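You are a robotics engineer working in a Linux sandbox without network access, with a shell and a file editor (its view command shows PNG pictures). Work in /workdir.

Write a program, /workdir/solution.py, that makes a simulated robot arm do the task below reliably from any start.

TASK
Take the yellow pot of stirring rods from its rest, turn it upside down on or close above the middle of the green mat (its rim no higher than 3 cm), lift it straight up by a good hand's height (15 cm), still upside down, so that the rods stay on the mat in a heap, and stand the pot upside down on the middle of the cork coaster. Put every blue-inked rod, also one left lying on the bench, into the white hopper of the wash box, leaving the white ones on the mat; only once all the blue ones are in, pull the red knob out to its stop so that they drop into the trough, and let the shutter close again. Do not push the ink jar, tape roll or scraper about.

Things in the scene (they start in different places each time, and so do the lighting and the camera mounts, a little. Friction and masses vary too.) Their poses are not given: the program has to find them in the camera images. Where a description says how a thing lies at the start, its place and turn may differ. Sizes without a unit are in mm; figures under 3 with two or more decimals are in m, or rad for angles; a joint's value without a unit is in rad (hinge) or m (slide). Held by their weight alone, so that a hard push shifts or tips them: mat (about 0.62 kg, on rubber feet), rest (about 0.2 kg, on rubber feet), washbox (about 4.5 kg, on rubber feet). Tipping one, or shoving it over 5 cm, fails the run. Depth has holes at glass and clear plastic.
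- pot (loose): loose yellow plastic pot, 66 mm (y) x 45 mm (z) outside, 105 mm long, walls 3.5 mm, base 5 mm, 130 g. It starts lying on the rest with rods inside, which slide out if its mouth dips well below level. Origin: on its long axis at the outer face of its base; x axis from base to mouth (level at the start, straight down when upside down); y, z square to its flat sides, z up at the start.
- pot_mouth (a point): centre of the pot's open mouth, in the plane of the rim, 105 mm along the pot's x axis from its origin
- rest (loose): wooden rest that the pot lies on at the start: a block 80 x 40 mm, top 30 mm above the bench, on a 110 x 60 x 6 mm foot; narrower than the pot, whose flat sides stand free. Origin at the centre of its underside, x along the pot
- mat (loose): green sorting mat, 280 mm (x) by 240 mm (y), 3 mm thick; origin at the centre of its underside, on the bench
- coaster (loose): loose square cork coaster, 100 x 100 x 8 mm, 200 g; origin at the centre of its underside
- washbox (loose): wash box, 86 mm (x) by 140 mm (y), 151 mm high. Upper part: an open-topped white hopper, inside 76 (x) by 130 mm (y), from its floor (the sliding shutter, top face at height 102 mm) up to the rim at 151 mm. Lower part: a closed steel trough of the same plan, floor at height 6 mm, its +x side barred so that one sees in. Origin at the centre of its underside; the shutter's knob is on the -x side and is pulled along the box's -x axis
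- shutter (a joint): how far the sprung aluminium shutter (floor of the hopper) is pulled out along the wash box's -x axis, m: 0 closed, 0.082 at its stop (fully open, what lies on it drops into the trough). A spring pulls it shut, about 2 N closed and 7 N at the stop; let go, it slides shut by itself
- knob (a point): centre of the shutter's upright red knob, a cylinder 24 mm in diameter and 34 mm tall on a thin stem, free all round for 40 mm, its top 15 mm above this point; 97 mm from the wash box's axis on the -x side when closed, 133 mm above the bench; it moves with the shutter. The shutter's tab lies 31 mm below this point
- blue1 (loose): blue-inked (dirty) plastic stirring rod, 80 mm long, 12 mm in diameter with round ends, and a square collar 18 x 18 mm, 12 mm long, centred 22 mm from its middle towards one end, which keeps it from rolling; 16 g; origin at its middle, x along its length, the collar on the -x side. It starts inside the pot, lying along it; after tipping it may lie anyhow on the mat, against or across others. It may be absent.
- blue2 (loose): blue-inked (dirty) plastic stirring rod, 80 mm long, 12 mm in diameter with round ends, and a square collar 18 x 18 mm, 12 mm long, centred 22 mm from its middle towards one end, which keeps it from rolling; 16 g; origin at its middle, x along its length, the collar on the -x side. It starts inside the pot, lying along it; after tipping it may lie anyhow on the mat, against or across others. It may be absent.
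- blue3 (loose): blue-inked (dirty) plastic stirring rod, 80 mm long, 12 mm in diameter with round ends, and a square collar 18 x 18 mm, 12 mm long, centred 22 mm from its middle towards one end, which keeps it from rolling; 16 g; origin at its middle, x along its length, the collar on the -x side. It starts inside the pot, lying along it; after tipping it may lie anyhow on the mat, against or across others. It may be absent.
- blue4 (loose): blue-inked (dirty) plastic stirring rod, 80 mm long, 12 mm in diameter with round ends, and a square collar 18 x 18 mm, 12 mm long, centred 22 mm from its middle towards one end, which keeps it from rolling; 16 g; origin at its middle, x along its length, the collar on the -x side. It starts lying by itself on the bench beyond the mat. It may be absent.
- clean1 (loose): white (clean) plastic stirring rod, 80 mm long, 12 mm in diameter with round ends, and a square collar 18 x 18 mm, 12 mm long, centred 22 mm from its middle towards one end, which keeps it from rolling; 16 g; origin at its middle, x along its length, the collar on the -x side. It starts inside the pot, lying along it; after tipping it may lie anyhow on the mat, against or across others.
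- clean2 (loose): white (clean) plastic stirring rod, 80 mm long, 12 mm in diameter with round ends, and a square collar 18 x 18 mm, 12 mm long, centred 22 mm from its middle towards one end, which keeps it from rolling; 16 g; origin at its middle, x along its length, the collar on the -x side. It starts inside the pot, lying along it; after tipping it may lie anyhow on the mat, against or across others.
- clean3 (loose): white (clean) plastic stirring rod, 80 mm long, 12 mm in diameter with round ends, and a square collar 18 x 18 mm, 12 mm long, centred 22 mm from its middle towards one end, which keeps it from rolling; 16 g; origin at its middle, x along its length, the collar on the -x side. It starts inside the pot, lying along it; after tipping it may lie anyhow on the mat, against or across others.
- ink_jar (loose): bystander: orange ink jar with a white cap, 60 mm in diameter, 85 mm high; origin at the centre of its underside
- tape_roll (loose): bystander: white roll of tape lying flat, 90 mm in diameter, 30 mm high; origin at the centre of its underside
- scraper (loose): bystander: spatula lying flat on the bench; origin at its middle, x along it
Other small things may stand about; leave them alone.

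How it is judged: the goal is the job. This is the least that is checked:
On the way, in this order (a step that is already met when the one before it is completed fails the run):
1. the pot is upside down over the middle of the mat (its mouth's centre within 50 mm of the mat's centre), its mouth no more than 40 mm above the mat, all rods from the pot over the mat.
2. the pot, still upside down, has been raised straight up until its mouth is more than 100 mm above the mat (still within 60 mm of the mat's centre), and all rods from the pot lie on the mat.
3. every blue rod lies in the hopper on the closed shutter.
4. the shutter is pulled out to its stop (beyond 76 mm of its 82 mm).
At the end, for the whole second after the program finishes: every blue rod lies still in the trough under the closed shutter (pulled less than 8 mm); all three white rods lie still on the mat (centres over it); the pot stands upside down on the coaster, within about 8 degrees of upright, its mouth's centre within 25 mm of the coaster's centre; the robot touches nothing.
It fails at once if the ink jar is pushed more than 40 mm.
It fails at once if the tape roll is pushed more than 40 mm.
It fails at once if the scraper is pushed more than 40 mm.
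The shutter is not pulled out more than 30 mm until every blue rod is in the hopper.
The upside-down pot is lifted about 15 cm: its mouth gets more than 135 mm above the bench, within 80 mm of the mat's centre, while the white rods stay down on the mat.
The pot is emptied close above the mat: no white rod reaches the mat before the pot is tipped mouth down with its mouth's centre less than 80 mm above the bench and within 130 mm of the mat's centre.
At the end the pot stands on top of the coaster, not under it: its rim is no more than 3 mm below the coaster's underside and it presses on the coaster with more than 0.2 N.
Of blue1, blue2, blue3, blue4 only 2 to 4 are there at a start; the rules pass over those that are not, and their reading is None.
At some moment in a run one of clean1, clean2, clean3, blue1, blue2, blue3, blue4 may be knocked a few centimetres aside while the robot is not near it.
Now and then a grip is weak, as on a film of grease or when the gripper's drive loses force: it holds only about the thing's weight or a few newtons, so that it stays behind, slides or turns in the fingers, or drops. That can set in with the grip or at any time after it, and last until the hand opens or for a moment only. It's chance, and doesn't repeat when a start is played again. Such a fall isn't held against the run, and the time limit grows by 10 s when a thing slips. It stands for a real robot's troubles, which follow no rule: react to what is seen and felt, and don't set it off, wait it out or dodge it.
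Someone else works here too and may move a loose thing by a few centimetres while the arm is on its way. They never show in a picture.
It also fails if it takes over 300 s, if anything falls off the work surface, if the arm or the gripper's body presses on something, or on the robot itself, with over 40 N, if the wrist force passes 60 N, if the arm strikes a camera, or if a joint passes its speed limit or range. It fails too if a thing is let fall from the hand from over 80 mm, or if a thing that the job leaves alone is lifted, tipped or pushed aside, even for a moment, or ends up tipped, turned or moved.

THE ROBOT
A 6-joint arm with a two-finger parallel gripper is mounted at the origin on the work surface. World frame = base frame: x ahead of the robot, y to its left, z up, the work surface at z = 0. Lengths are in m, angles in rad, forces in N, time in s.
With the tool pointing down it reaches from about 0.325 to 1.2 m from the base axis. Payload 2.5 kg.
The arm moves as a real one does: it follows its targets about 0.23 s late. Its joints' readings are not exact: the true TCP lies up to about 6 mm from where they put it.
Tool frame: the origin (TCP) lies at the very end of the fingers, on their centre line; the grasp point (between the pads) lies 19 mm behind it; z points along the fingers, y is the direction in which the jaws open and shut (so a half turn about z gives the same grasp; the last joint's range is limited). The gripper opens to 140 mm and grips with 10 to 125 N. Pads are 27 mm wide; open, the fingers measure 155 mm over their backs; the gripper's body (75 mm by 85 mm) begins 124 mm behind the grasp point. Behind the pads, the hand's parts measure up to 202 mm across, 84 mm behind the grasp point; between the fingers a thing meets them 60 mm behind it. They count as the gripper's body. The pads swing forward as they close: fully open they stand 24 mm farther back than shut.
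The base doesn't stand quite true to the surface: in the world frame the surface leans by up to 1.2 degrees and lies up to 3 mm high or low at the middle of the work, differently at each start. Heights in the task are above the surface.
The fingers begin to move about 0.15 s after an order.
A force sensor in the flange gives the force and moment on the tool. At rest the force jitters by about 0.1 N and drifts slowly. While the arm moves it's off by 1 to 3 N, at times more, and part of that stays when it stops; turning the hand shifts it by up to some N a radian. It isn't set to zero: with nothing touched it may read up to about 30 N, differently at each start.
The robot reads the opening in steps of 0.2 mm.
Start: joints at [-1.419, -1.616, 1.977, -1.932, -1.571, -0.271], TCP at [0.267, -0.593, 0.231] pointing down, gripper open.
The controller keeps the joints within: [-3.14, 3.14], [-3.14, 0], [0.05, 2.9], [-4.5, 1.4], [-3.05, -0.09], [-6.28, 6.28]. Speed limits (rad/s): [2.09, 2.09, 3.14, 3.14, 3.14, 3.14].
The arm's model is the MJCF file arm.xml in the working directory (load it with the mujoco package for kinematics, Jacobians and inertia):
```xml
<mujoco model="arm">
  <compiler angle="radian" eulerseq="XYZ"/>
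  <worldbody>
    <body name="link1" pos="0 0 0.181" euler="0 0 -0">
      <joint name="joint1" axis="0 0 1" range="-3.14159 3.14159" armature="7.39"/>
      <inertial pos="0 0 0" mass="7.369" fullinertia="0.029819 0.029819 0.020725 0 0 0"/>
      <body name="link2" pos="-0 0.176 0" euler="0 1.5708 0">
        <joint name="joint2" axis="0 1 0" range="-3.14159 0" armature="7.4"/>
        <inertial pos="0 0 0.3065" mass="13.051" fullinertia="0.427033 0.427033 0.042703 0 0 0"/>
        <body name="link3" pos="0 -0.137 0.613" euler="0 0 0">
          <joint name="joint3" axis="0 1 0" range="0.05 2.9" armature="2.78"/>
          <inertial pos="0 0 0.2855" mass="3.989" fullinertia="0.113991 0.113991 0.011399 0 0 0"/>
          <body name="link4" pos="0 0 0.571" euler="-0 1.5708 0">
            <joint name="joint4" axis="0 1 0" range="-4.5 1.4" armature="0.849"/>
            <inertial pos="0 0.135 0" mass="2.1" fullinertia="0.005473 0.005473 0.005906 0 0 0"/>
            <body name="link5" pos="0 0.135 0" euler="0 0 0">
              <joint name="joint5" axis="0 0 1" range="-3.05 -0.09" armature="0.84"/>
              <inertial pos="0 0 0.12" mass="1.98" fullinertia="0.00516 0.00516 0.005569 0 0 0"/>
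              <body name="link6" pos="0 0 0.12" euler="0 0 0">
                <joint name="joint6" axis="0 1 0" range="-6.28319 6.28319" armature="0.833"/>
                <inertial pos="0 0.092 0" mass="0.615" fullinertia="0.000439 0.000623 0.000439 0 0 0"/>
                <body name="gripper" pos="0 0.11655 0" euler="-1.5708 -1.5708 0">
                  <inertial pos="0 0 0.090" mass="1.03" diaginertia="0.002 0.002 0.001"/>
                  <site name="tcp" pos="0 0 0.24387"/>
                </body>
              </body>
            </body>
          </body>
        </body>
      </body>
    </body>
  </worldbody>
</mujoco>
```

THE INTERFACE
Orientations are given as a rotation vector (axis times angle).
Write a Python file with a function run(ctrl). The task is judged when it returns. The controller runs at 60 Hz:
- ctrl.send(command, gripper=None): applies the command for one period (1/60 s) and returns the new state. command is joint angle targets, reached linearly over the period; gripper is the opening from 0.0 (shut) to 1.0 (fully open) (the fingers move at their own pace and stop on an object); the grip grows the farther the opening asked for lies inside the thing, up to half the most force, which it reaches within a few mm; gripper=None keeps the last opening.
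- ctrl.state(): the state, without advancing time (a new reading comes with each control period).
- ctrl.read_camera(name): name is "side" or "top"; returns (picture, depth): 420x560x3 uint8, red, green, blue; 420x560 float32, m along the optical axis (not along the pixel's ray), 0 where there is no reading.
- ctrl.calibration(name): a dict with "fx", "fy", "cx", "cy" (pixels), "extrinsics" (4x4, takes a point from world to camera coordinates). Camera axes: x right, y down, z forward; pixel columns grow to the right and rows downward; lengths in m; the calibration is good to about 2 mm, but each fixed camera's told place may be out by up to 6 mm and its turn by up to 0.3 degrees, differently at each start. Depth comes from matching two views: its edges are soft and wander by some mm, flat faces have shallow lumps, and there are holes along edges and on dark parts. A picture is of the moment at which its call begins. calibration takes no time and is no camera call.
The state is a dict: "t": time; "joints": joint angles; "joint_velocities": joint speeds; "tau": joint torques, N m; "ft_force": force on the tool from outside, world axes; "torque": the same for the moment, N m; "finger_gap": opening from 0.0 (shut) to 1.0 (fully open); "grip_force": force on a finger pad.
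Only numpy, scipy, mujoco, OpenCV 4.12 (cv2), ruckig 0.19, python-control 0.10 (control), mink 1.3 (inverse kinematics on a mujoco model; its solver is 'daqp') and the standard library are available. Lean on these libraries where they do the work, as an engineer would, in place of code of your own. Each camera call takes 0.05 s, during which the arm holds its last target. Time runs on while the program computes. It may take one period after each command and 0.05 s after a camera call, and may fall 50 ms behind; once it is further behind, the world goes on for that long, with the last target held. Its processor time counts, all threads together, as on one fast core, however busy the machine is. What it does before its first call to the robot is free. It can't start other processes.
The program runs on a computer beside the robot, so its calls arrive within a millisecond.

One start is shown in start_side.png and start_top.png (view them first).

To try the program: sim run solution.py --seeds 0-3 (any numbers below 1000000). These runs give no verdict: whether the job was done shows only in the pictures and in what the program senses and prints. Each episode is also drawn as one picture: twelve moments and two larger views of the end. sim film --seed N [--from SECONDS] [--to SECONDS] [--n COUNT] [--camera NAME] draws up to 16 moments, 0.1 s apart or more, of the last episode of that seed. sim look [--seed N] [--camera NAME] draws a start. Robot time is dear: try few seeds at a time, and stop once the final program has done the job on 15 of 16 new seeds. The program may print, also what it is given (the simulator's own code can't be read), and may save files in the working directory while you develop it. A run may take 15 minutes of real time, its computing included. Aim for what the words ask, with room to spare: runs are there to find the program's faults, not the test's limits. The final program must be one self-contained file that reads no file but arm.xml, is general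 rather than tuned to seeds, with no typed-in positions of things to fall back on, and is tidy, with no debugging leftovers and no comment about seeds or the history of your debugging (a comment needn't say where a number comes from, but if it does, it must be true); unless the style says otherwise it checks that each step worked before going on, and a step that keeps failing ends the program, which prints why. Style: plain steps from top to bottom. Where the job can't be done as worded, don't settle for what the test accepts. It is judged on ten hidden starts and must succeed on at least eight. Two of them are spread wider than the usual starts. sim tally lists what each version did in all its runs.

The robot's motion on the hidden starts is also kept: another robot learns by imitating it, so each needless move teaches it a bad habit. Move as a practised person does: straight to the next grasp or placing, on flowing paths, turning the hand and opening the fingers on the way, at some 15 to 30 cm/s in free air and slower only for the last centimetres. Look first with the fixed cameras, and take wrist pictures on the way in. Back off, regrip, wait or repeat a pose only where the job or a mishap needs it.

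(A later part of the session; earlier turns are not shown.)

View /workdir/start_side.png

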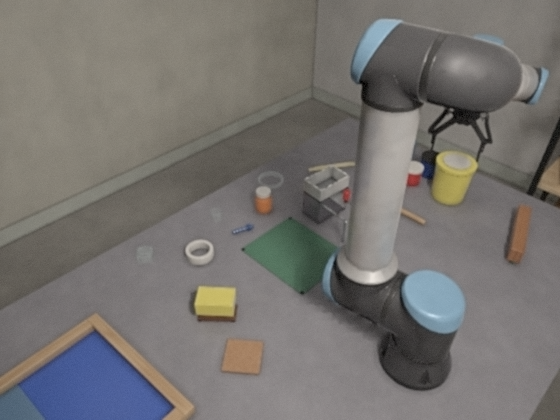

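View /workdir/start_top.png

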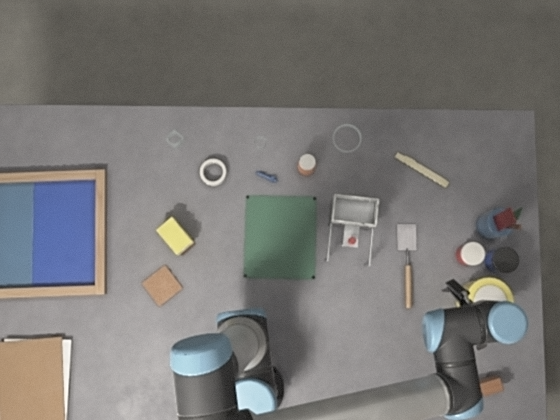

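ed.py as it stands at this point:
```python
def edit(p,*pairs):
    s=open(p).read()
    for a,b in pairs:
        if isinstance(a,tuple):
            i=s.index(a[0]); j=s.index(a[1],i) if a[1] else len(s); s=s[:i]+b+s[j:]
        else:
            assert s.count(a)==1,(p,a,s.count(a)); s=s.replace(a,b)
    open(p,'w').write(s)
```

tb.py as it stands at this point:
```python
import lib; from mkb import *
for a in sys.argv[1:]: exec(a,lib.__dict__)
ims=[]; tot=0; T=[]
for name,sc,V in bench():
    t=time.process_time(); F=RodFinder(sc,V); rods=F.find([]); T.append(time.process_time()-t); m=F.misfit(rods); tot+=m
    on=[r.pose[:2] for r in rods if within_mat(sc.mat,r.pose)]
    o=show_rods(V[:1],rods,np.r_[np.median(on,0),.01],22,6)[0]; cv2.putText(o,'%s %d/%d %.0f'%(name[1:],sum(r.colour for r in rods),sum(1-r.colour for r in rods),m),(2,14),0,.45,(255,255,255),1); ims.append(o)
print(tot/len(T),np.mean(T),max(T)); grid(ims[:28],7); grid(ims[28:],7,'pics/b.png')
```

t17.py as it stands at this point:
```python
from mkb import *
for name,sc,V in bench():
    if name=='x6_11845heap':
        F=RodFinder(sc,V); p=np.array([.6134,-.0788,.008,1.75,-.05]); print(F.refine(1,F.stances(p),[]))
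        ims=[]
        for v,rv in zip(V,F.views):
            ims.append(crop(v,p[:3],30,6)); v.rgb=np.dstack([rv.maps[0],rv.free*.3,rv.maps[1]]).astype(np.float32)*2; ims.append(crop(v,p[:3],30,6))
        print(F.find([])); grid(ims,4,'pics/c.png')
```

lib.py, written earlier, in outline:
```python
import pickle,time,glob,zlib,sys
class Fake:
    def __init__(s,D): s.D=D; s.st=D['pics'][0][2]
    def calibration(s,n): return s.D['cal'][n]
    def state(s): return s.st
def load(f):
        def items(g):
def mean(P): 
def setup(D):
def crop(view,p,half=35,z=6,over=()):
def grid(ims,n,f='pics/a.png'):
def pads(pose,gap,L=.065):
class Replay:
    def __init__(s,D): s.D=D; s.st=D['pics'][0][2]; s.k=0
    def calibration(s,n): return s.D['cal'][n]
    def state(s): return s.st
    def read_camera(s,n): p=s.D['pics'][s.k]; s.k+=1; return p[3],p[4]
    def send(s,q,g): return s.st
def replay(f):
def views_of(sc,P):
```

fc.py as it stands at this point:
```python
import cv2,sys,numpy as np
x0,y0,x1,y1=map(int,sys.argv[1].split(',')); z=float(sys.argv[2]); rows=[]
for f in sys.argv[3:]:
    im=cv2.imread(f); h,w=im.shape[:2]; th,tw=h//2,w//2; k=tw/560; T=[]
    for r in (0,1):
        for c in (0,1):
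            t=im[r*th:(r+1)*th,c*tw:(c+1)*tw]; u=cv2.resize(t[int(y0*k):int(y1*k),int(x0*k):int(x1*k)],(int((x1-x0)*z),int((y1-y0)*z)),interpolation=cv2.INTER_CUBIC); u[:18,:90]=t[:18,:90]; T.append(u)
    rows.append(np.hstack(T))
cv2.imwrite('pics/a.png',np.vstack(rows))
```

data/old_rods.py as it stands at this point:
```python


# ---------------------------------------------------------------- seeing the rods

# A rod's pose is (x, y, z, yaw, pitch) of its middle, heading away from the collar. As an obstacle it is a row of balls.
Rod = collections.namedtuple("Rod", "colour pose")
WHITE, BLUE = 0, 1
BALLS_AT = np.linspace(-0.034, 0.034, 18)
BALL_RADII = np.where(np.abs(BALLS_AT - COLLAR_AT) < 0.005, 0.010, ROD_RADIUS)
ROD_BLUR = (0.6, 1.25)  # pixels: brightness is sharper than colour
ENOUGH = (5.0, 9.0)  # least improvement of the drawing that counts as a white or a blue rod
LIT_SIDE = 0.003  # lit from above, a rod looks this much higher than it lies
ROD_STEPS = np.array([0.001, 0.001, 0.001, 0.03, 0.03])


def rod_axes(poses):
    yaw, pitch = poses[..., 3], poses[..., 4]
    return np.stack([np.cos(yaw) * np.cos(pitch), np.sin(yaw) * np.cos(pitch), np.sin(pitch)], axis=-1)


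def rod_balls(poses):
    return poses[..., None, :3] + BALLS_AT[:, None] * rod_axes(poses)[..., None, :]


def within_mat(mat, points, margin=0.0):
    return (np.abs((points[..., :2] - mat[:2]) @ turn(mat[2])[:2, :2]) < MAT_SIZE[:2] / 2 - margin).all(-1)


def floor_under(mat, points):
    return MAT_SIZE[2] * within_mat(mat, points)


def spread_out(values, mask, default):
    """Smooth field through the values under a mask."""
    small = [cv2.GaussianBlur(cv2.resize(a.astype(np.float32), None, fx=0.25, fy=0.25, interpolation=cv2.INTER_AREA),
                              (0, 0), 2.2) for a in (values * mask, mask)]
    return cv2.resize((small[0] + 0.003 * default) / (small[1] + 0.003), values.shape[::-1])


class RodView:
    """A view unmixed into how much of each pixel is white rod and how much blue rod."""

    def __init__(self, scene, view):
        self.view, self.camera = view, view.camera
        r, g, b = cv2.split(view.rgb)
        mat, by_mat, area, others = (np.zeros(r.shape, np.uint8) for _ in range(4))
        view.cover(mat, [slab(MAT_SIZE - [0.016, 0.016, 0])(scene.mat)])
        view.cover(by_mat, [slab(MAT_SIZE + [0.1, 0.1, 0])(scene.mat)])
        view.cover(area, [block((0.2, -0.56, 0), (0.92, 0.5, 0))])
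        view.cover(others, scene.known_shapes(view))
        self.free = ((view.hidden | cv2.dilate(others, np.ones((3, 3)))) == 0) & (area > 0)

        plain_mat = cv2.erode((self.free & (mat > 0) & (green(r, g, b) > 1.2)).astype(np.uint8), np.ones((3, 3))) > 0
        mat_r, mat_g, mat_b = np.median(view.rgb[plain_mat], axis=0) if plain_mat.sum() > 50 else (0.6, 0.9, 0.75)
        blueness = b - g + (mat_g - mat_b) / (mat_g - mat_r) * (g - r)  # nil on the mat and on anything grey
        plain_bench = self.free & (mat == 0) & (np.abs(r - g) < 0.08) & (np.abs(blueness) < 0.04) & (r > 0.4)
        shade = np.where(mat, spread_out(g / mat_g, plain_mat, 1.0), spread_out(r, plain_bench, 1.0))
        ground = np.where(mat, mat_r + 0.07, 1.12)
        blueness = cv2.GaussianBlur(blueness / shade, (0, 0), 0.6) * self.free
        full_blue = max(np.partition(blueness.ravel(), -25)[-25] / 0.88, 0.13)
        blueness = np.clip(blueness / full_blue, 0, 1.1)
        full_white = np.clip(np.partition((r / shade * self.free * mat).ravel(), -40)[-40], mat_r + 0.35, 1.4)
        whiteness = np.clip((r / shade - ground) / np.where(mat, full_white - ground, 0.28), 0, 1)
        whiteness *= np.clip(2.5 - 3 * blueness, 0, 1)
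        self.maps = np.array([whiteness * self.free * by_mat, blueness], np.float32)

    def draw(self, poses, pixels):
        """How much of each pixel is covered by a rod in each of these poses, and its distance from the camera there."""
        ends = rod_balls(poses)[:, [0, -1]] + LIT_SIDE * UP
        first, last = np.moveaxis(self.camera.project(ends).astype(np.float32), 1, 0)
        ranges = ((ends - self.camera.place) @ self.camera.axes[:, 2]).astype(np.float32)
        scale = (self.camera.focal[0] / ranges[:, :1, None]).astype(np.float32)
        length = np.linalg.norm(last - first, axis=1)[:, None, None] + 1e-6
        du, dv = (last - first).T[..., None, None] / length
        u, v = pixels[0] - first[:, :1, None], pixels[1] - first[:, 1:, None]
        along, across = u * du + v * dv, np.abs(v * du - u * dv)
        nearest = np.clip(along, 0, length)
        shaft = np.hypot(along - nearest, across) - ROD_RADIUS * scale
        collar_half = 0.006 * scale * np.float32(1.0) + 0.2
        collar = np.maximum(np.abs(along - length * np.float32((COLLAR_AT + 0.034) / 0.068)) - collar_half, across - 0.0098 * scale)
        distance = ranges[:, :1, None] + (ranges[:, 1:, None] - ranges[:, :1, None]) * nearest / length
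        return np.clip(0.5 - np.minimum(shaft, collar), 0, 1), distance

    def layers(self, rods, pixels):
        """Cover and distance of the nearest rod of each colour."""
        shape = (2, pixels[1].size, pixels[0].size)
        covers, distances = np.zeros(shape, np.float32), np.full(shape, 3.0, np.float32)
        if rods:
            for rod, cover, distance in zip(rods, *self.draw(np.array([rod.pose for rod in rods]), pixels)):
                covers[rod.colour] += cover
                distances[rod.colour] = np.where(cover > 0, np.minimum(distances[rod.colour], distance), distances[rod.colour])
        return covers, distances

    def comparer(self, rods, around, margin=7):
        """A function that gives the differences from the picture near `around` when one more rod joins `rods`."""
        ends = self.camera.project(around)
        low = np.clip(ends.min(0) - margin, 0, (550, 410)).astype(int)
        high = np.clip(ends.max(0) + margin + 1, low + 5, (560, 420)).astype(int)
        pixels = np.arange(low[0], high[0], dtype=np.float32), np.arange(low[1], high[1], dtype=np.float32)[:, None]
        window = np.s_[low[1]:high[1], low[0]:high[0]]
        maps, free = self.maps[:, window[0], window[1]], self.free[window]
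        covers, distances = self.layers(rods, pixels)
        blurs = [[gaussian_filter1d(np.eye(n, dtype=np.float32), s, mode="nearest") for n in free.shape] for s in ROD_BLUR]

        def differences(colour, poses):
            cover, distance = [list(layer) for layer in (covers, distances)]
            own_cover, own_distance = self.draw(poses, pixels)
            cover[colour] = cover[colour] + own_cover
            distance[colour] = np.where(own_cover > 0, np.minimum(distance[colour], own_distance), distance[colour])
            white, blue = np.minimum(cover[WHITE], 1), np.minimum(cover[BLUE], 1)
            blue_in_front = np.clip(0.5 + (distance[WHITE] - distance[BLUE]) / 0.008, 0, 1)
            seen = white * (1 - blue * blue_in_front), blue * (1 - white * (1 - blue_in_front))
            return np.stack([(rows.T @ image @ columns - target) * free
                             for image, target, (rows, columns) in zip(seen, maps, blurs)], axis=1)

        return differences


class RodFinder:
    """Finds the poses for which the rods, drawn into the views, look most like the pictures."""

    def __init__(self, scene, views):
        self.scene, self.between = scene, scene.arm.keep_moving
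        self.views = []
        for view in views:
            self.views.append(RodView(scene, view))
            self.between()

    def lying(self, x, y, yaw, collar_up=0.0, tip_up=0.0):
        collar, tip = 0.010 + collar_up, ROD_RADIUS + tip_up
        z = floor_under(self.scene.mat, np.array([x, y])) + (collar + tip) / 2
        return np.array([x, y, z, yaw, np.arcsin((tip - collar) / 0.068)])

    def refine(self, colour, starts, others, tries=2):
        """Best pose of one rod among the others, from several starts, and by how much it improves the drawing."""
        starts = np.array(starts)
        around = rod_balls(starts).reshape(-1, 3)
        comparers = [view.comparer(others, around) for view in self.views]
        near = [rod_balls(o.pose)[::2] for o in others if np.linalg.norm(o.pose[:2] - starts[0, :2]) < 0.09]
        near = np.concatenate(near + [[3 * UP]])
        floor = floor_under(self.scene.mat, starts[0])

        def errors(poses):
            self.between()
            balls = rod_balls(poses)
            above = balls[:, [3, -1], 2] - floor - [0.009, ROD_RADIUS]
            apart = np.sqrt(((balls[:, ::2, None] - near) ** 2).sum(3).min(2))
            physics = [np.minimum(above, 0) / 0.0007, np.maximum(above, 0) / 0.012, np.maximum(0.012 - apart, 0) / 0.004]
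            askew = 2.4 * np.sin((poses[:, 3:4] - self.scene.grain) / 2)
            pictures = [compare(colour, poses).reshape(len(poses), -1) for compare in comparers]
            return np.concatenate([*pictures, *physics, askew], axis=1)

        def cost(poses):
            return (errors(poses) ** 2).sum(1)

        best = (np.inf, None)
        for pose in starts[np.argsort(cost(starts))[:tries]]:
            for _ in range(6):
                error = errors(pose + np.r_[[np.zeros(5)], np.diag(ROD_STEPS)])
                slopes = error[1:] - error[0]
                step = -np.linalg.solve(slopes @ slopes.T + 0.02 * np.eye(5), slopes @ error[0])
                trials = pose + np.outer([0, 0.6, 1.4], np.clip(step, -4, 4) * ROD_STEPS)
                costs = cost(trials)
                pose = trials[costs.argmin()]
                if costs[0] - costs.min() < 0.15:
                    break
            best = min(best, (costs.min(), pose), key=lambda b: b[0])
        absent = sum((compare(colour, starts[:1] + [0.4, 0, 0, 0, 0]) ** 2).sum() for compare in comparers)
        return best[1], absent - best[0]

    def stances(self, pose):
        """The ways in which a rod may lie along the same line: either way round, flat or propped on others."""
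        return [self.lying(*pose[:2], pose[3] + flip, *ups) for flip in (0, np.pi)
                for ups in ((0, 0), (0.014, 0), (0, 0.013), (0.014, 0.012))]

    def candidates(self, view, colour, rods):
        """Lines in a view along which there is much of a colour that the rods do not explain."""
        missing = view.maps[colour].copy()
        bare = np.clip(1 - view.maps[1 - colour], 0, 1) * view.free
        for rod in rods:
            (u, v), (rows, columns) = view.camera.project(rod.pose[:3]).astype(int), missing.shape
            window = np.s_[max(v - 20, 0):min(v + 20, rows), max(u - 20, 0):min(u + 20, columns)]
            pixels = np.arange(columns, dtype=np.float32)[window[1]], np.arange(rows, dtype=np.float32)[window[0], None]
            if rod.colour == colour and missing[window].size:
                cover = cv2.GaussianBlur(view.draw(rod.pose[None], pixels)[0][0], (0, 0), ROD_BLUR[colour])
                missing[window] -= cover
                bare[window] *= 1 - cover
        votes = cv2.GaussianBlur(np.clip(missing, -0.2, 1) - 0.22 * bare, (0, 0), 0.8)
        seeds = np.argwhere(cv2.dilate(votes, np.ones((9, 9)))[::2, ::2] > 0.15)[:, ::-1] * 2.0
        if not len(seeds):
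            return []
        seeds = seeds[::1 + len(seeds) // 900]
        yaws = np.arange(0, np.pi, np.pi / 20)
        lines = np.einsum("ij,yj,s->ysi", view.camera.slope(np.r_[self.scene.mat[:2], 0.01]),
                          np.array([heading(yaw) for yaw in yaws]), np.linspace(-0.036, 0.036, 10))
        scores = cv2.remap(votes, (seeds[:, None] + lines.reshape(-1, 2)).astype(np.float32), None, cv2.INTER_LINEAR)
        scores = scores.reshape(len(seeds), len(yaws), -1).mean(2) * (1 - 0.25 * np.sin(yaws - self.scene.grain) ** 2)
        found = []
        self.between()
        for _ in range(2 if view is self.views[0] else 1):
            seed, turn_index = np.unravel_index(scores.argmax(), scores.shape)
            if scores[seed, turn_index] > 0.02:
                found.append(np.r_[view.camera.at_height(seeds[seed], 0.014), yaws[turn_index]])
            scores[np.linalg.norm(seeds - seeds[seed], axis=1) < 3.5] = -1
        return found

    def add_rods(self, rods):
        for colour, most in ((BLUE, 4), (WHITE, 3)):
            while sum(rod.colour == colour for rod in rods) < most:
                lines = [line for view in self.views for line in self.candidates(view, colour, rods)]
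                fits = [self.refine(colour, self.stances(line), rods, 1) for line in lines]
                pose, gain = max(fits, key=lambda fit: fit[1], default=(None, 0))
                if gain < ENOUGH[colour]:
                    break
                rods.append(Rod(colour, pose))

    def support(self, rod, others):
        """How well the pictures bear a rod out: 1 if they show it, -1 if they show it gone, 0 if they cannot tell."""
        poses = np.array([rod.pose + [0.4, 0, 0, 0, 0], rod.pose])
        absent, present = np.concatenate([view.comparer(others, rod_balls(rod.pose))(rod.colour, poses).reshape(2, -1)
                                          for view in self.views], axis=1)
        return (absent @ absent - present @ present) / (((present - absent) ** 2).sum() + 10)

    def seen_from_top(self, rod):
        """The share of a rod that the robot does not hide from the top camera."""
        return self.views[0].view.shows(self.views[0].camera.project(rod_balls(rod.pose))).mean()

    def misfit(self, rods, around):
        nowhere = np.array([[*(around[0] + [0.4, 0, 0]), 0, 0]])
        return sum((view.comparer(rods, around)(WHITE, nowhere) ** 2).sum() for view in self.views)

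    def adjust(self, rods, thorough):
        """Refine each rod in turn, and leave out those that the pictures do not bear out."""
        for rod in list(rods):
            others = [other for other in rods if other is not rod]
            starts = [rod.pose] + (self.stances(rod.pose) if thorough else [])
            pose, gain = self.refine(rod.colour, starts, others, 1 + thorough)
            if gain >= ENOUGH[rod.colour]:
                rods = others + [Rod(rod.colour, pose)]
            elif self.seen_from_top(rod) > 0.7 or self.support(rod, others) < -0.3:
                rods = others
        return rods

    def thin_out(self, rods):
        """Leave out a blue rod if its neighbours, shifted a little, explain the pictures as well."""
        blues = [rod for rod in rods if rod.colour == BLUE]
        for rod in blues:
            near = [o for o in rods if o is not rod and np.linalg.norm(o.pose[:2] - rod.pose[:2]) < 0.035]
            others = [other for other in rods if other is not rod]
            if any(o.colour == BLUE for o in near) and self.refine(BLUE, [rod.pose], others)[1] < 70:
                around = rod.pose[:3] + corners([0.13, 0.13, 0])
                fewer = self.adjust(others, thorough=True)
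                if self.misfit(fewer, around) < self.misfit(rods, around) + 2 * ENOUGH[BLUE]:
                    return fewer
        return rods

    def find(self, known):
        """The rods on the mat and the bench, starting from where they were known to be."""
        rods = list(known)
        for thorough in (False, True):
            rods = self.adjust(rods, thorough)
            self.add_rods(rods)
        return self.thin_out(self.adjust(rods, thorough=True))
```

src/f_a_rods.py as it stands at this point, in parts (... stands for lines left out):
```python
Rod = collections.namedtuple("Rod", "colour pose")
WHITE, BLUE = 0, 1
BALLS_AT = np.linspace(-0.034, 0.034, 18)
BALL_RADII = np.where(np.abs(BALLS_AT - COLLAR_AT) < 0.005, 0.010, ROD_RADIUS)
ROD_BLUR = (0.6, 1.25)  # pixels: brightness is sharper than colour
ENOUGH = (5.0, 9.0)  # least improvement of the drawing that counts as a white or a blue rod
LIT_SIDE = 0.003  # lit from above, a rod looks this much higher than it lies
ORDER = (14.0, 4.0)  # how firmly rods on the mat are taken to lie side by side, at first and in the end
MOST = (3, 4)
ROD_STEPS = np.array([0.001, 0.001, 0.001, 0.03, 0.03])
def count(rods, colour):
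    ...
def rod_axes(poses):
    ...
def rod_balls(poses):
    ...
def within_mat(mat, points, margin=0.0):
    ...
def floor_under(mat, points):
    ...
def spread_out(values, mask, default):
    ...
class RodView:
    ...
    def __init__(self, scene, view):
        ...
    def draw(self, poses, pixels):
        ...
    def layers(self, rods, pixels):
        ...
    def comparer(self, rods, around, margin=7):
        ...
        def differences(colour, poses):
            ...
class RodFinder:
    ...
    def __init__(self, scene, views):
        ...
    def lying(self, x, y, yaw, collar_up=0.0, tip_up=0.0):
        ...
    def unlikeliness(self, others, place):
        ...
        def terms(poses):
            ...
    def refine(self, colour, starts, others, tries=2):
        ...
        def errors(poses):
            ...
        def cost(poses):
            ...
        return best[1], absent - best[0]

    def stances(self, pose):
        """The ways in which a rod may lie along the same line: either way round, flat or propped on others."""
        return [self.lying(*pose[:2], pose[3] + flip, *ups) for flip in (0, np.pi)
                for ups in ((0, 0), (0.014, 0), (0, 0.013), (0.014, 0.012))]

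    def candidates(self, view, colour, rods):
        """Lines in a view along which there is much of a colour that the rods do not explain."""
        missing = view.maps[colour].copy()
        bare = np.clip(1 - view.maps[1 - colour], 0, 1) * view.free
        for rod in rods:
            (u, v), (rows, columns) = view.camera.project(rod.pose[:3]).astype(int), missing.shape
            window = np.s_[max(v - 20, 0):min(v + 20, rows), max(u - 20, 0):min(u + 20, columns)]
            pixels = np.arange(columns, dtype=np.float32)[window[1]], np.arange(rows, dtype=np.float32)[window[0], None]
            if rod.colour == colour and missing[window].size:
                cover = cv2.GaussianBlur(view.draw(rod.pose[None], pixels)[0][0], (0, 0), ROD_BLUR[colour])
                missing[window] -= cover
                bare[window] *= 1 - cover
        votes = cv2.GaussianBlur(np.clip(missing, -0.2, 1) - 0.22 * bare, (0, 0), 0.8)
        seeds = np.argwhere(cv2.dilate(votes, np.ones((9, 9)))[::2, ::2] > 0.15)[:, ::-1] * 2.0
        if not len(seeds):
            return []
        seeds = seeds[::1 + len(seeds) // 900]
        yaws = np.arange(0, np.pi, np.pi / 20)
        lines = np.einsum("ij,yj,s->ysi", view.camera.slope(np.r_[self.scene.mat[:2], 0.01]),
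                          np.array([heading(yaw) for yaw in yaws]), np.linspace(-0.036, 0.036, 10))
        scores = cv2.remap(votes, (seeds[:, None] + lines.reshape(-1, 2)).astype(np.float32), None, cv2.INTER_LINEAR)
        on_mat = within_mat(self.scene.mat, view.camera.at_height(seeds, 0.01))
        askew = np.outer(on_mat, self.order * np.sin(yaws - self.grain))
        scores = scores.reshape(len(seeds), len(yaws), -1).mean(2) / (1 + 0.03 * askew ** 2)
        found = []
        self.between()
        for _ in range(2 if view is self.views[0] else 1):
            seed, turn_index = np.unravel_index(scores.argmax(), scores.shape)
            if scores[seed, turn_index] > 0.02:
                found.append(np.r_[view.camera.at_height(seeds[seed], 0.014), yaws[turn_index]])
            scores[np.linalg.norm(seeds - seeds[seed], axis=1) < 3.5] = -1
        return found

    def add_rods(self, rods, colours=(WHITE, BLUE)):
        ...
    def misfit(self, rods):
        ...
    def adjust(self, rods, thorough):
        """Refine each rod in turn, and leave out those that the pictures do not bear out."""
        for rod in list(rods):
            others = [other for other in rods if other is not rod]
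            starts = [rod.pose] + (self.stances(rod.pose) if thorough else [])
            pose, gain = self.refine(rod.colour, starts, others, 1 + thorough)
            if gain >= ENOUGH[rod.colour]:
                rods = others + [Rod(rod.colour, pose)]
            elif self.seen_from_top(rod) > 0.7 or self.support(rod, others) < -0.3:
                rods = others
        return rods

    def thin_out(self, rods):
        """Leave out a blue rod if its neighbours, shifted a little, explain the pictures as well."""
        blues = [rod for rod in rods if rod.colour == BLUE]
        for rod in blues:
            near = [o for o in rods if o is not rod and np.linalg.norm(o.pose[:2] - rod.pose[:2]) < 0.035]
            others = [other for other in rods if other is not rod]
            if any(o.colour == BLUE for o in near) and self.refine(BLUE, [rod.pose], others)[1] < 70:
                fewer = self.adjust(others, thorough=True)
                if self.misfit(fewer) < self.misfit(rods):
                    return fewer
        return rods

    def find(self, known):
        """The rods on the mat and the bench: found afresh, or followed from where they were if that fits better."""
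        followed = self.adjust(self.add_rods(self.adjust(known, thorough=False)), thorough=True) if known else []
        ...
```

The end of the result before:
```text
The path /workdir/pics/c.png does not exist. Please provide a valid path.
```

```bash
cd /workdir; python - <<'E'
from ed import edit
o=open('data/old_rods.py').read(); part=o[o.index("    def support("):o.index("    def misfit(")]
edit('src/f_a_rods.py',("    def misfit(",part+"    def misfit("))
E
export OMP_NUM_THREADS=1 OPENBLAS_NUM_THREADS=1; python tb.py; python t17.py
```

View /workdir/pics/b.png

View /workdir/pics/c.png

```text
55
109.86430478238239 0.25094457820000005 0.373392956
55
(array([ 0.6134, -0.0788,  0.008 ,  1.75  , -0.0589]), np.float64(73.35932185838237))
[Rod(colour=0, pose=array([ 0.4036, -0.0464,  0.0135,  1.4227, -0.0612])), Rod(colour=0, pose=array([ 0.4398, -0.0548,  0.0113,  1.2356, -0.0336])), Rod(colour=1, pose=array([ 0.4191, -0.0601,  0.0252,  1.4115, -0.1265])), Rod(colour=1, pose=array([ 0.6139, -0.0797,  0.008 ,  1.7062, -0.0589])), Rod(colour=1, pose=array([ 0.3694, -0.0706,  0.0112,  1.7527, -0.0653])), Rod(colour=1, pose=array([ 0.434 , -0.0626,  0.025 ,  1.4534, -0.2837])), Rod(colour=0, pose=array([ 0.4245, -0.051 ,  0.0138,  1.4745, -0.1399]))]
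```

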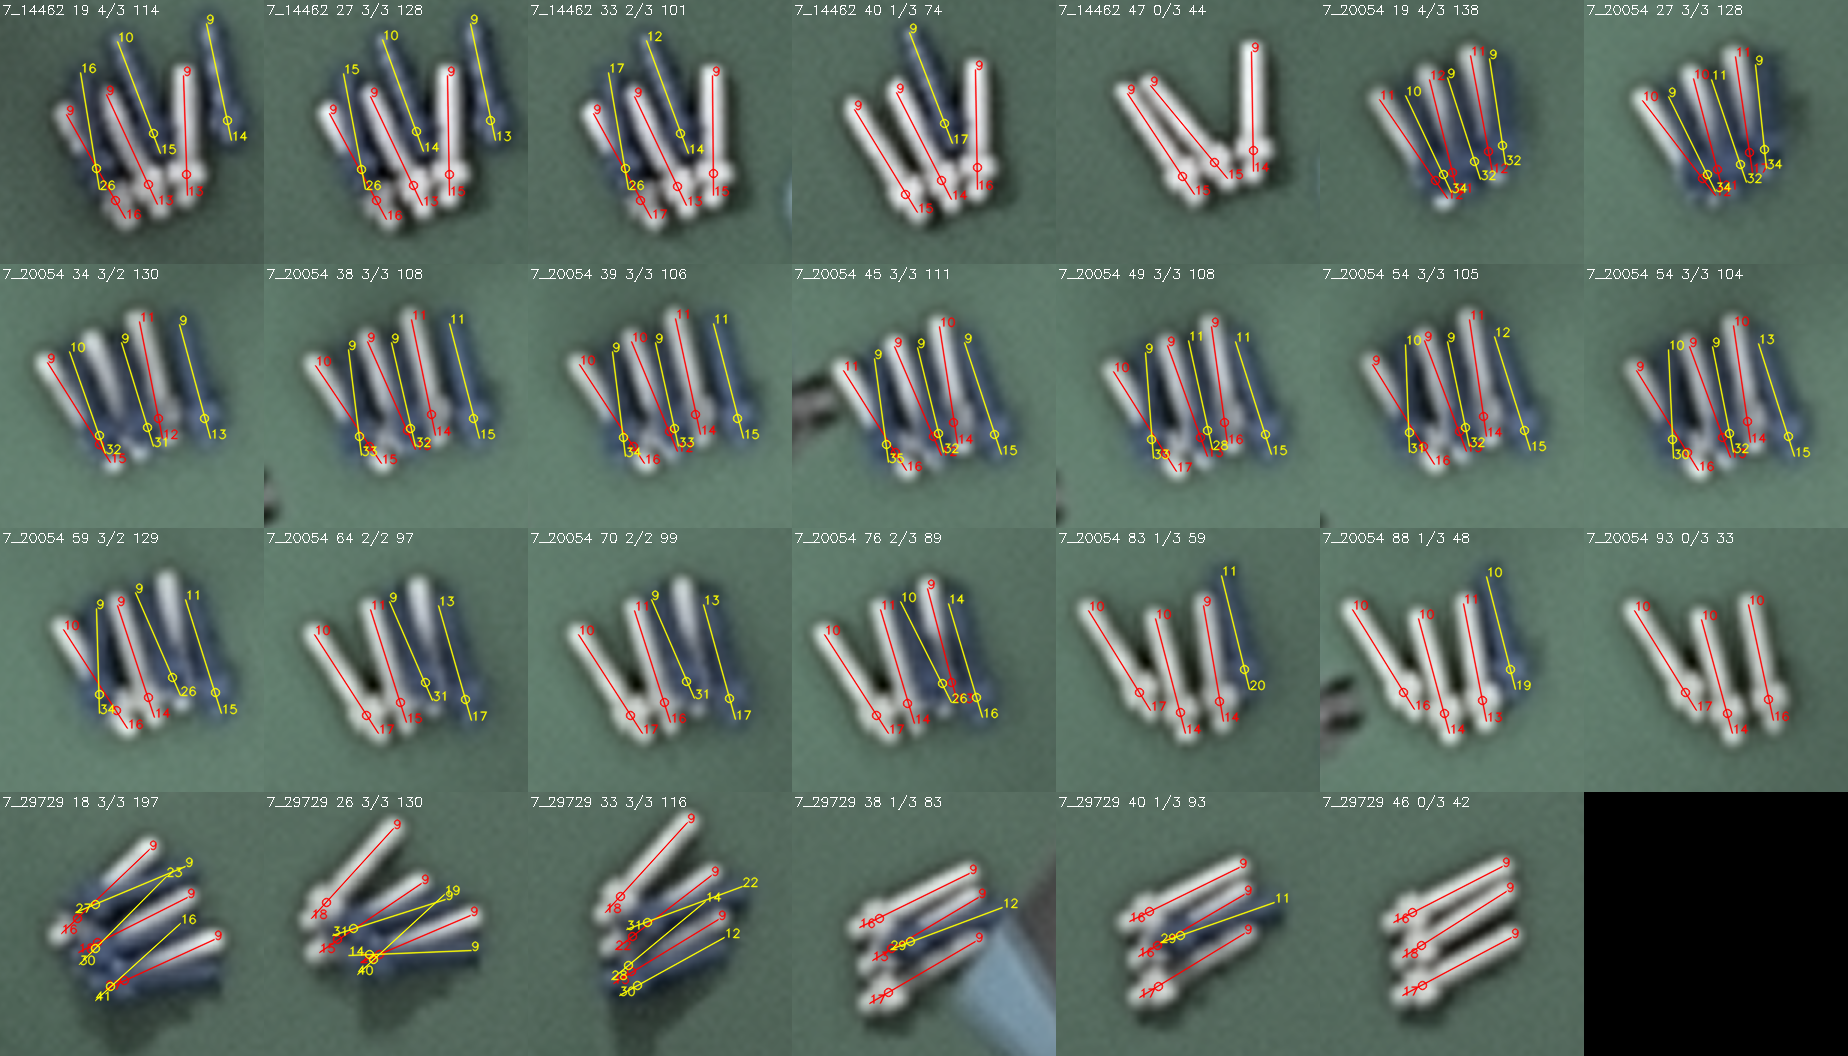

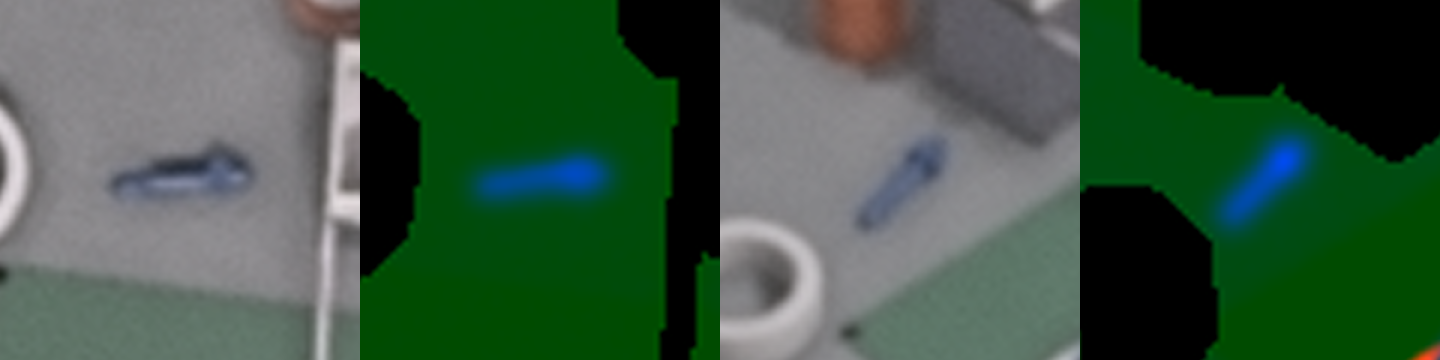

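```bash
cd /workdir; python - <<'E'
from ed import edit
edit('src/f_a_rods.py',
("    def candidates(self",'''    def swung(self, pose):
        """The rod swung to either side about its collar or its tip."""
        return [np.r_[pose[:2] + pivot * (heading(pose[3]) - heading(pose[3] + swing))[:2], pose[2], pose[3] + swing, pose[4]]
                for pivot in (COLLAR_AT, 0.03) for swing in (-0.55, -0.28, 0.28, 0.55)]

    def candidates(self'''),
("(self.stances(rod.pose) if thorough else [])","(self.stances(rod.pose) + self.swung(rod.pose) if thorough else [])"),
("others, 1 + thorough)","others, 3 if thorough else 1)"),
(('    def thin_out(','    def find('),'''    def thin_out(self, rods):
        """Leave out the weakest blue rod if its neighbours, shifted a little, explain the pictures as well."""
        blues = [rod for rod in rods if rod.colour == BLUE]
        crowded = [rod for rod in blues if sum(np.linalg.norm(o.pose[:2] - rod.pose[:2]) < 0.035 for o in blues) > 1]
        if not crowded:
            return rods
        fewer = min(([other for other in rods if other is not rod] for rod in crowded), key=self.misfit)
        return min(rods, self.adjust(fewer, thorough=True), key=self.misfit)

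'''))
E
export OMP_NUM_THREADS=1 OPENBLAS_NUM_THREADS=1; for o in "ORDER=(4.,4.)" "ORDER=(8.,4.)" "ORDER=(14.,4.)"; do python tb.py $o | tail -1; done
```

View /workdir/pics/b.png

```text
108.93959333040817 0.3256634309818184 0.4591918530000001
105.1786424520359 0.3365681291636363 0.47425694800000073
106.29472022765914 0.3297862934909092 0.4658143410000015
```

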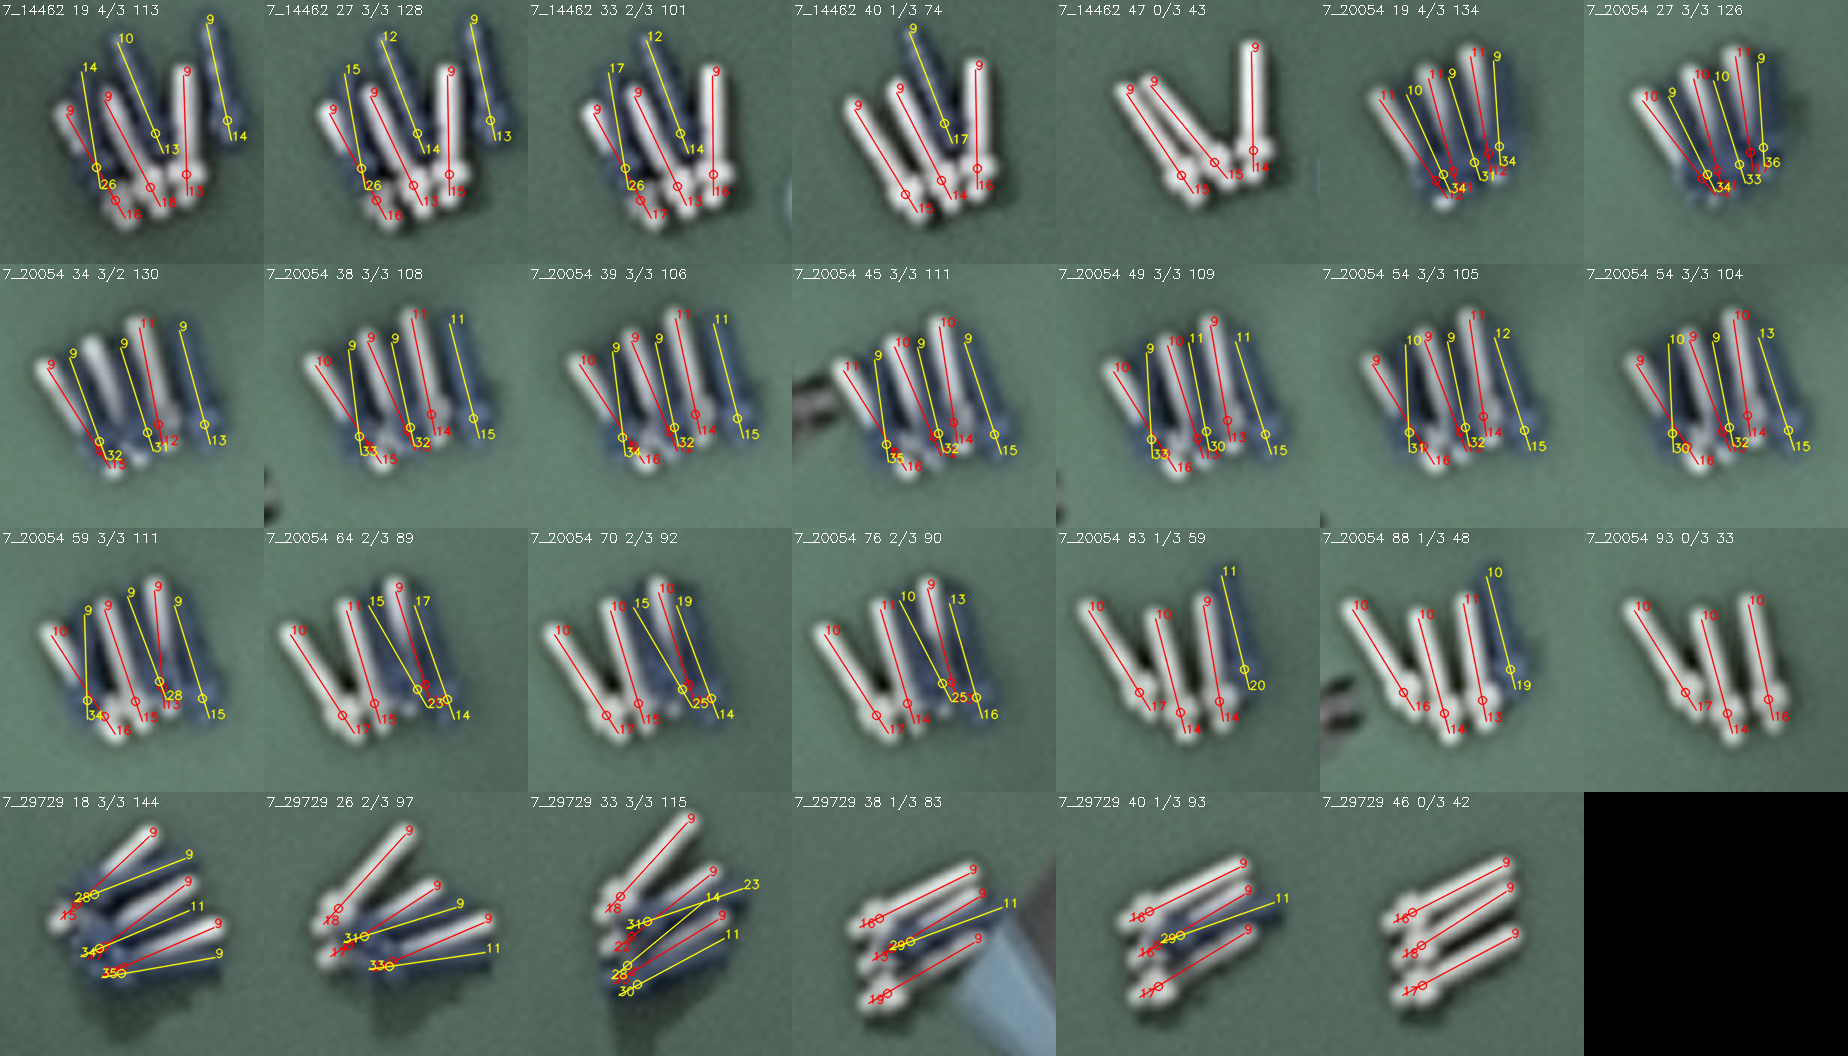

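```bash
cd /workdir; cat > t18.py <<'E'
from lib import *
import matplotlib; matplotlib.use('Agg'); import matplotlib.pyplot as plt
fs=sys.argv[1:]; fig,ax=plt.subplots(len(fs),2,figsize=(18,3*len(fs)),squeeze=False)
for a,f in zip(ax,fs):
    D,sc=replay('data/x7_'+f); n=D['notes'][-2]; L=[l for l in D['log'] if l[0]['t']>n['t']]; T=np.array([s['t'] for s,_,_ in L]); F=np.array([s['ft_force'] for s,_,_ in L]); F=(F-F[30])@turn(n['washbox'][2])
    sc.arm.bias=D['notes'][-1]['bias']; P=[]
    for s,_,_ in L: sc.arm.state=s; P.append(sc.arm.pose)
    x=KNOB_X-((np.array(P)[:,:3]-[*n['washbox'][:2],0])@turn(n['washbox'][2]))[:,0]
    a[0].plot(T,F); a[0].plot(T,x*200,'k'); a[0].set_title(f); a[0].grid(); k=x.argmax(); a[1].plot(x[50:k+20]*1000,F[50:k+20],'.-'); a[1].grid()
plt.tight_layout(); plt.savefig('pics/b.png',dpi=90)
E
python t18.py 11845 20054 14462 29729; a=$(sim film --seed 4 --from 131.2 --to 135.1 --n 4 --camera side | cut -d' ' -f2); b=$(sim film --seed 4 --from 134.3 --to 135.2 --n 4 --camera top | cut -d' ' -f2); python fc.py 270,150,390,270 3.6 $a $b
```

View /workdir/pics/b.png

View /workdir/pics/a.png

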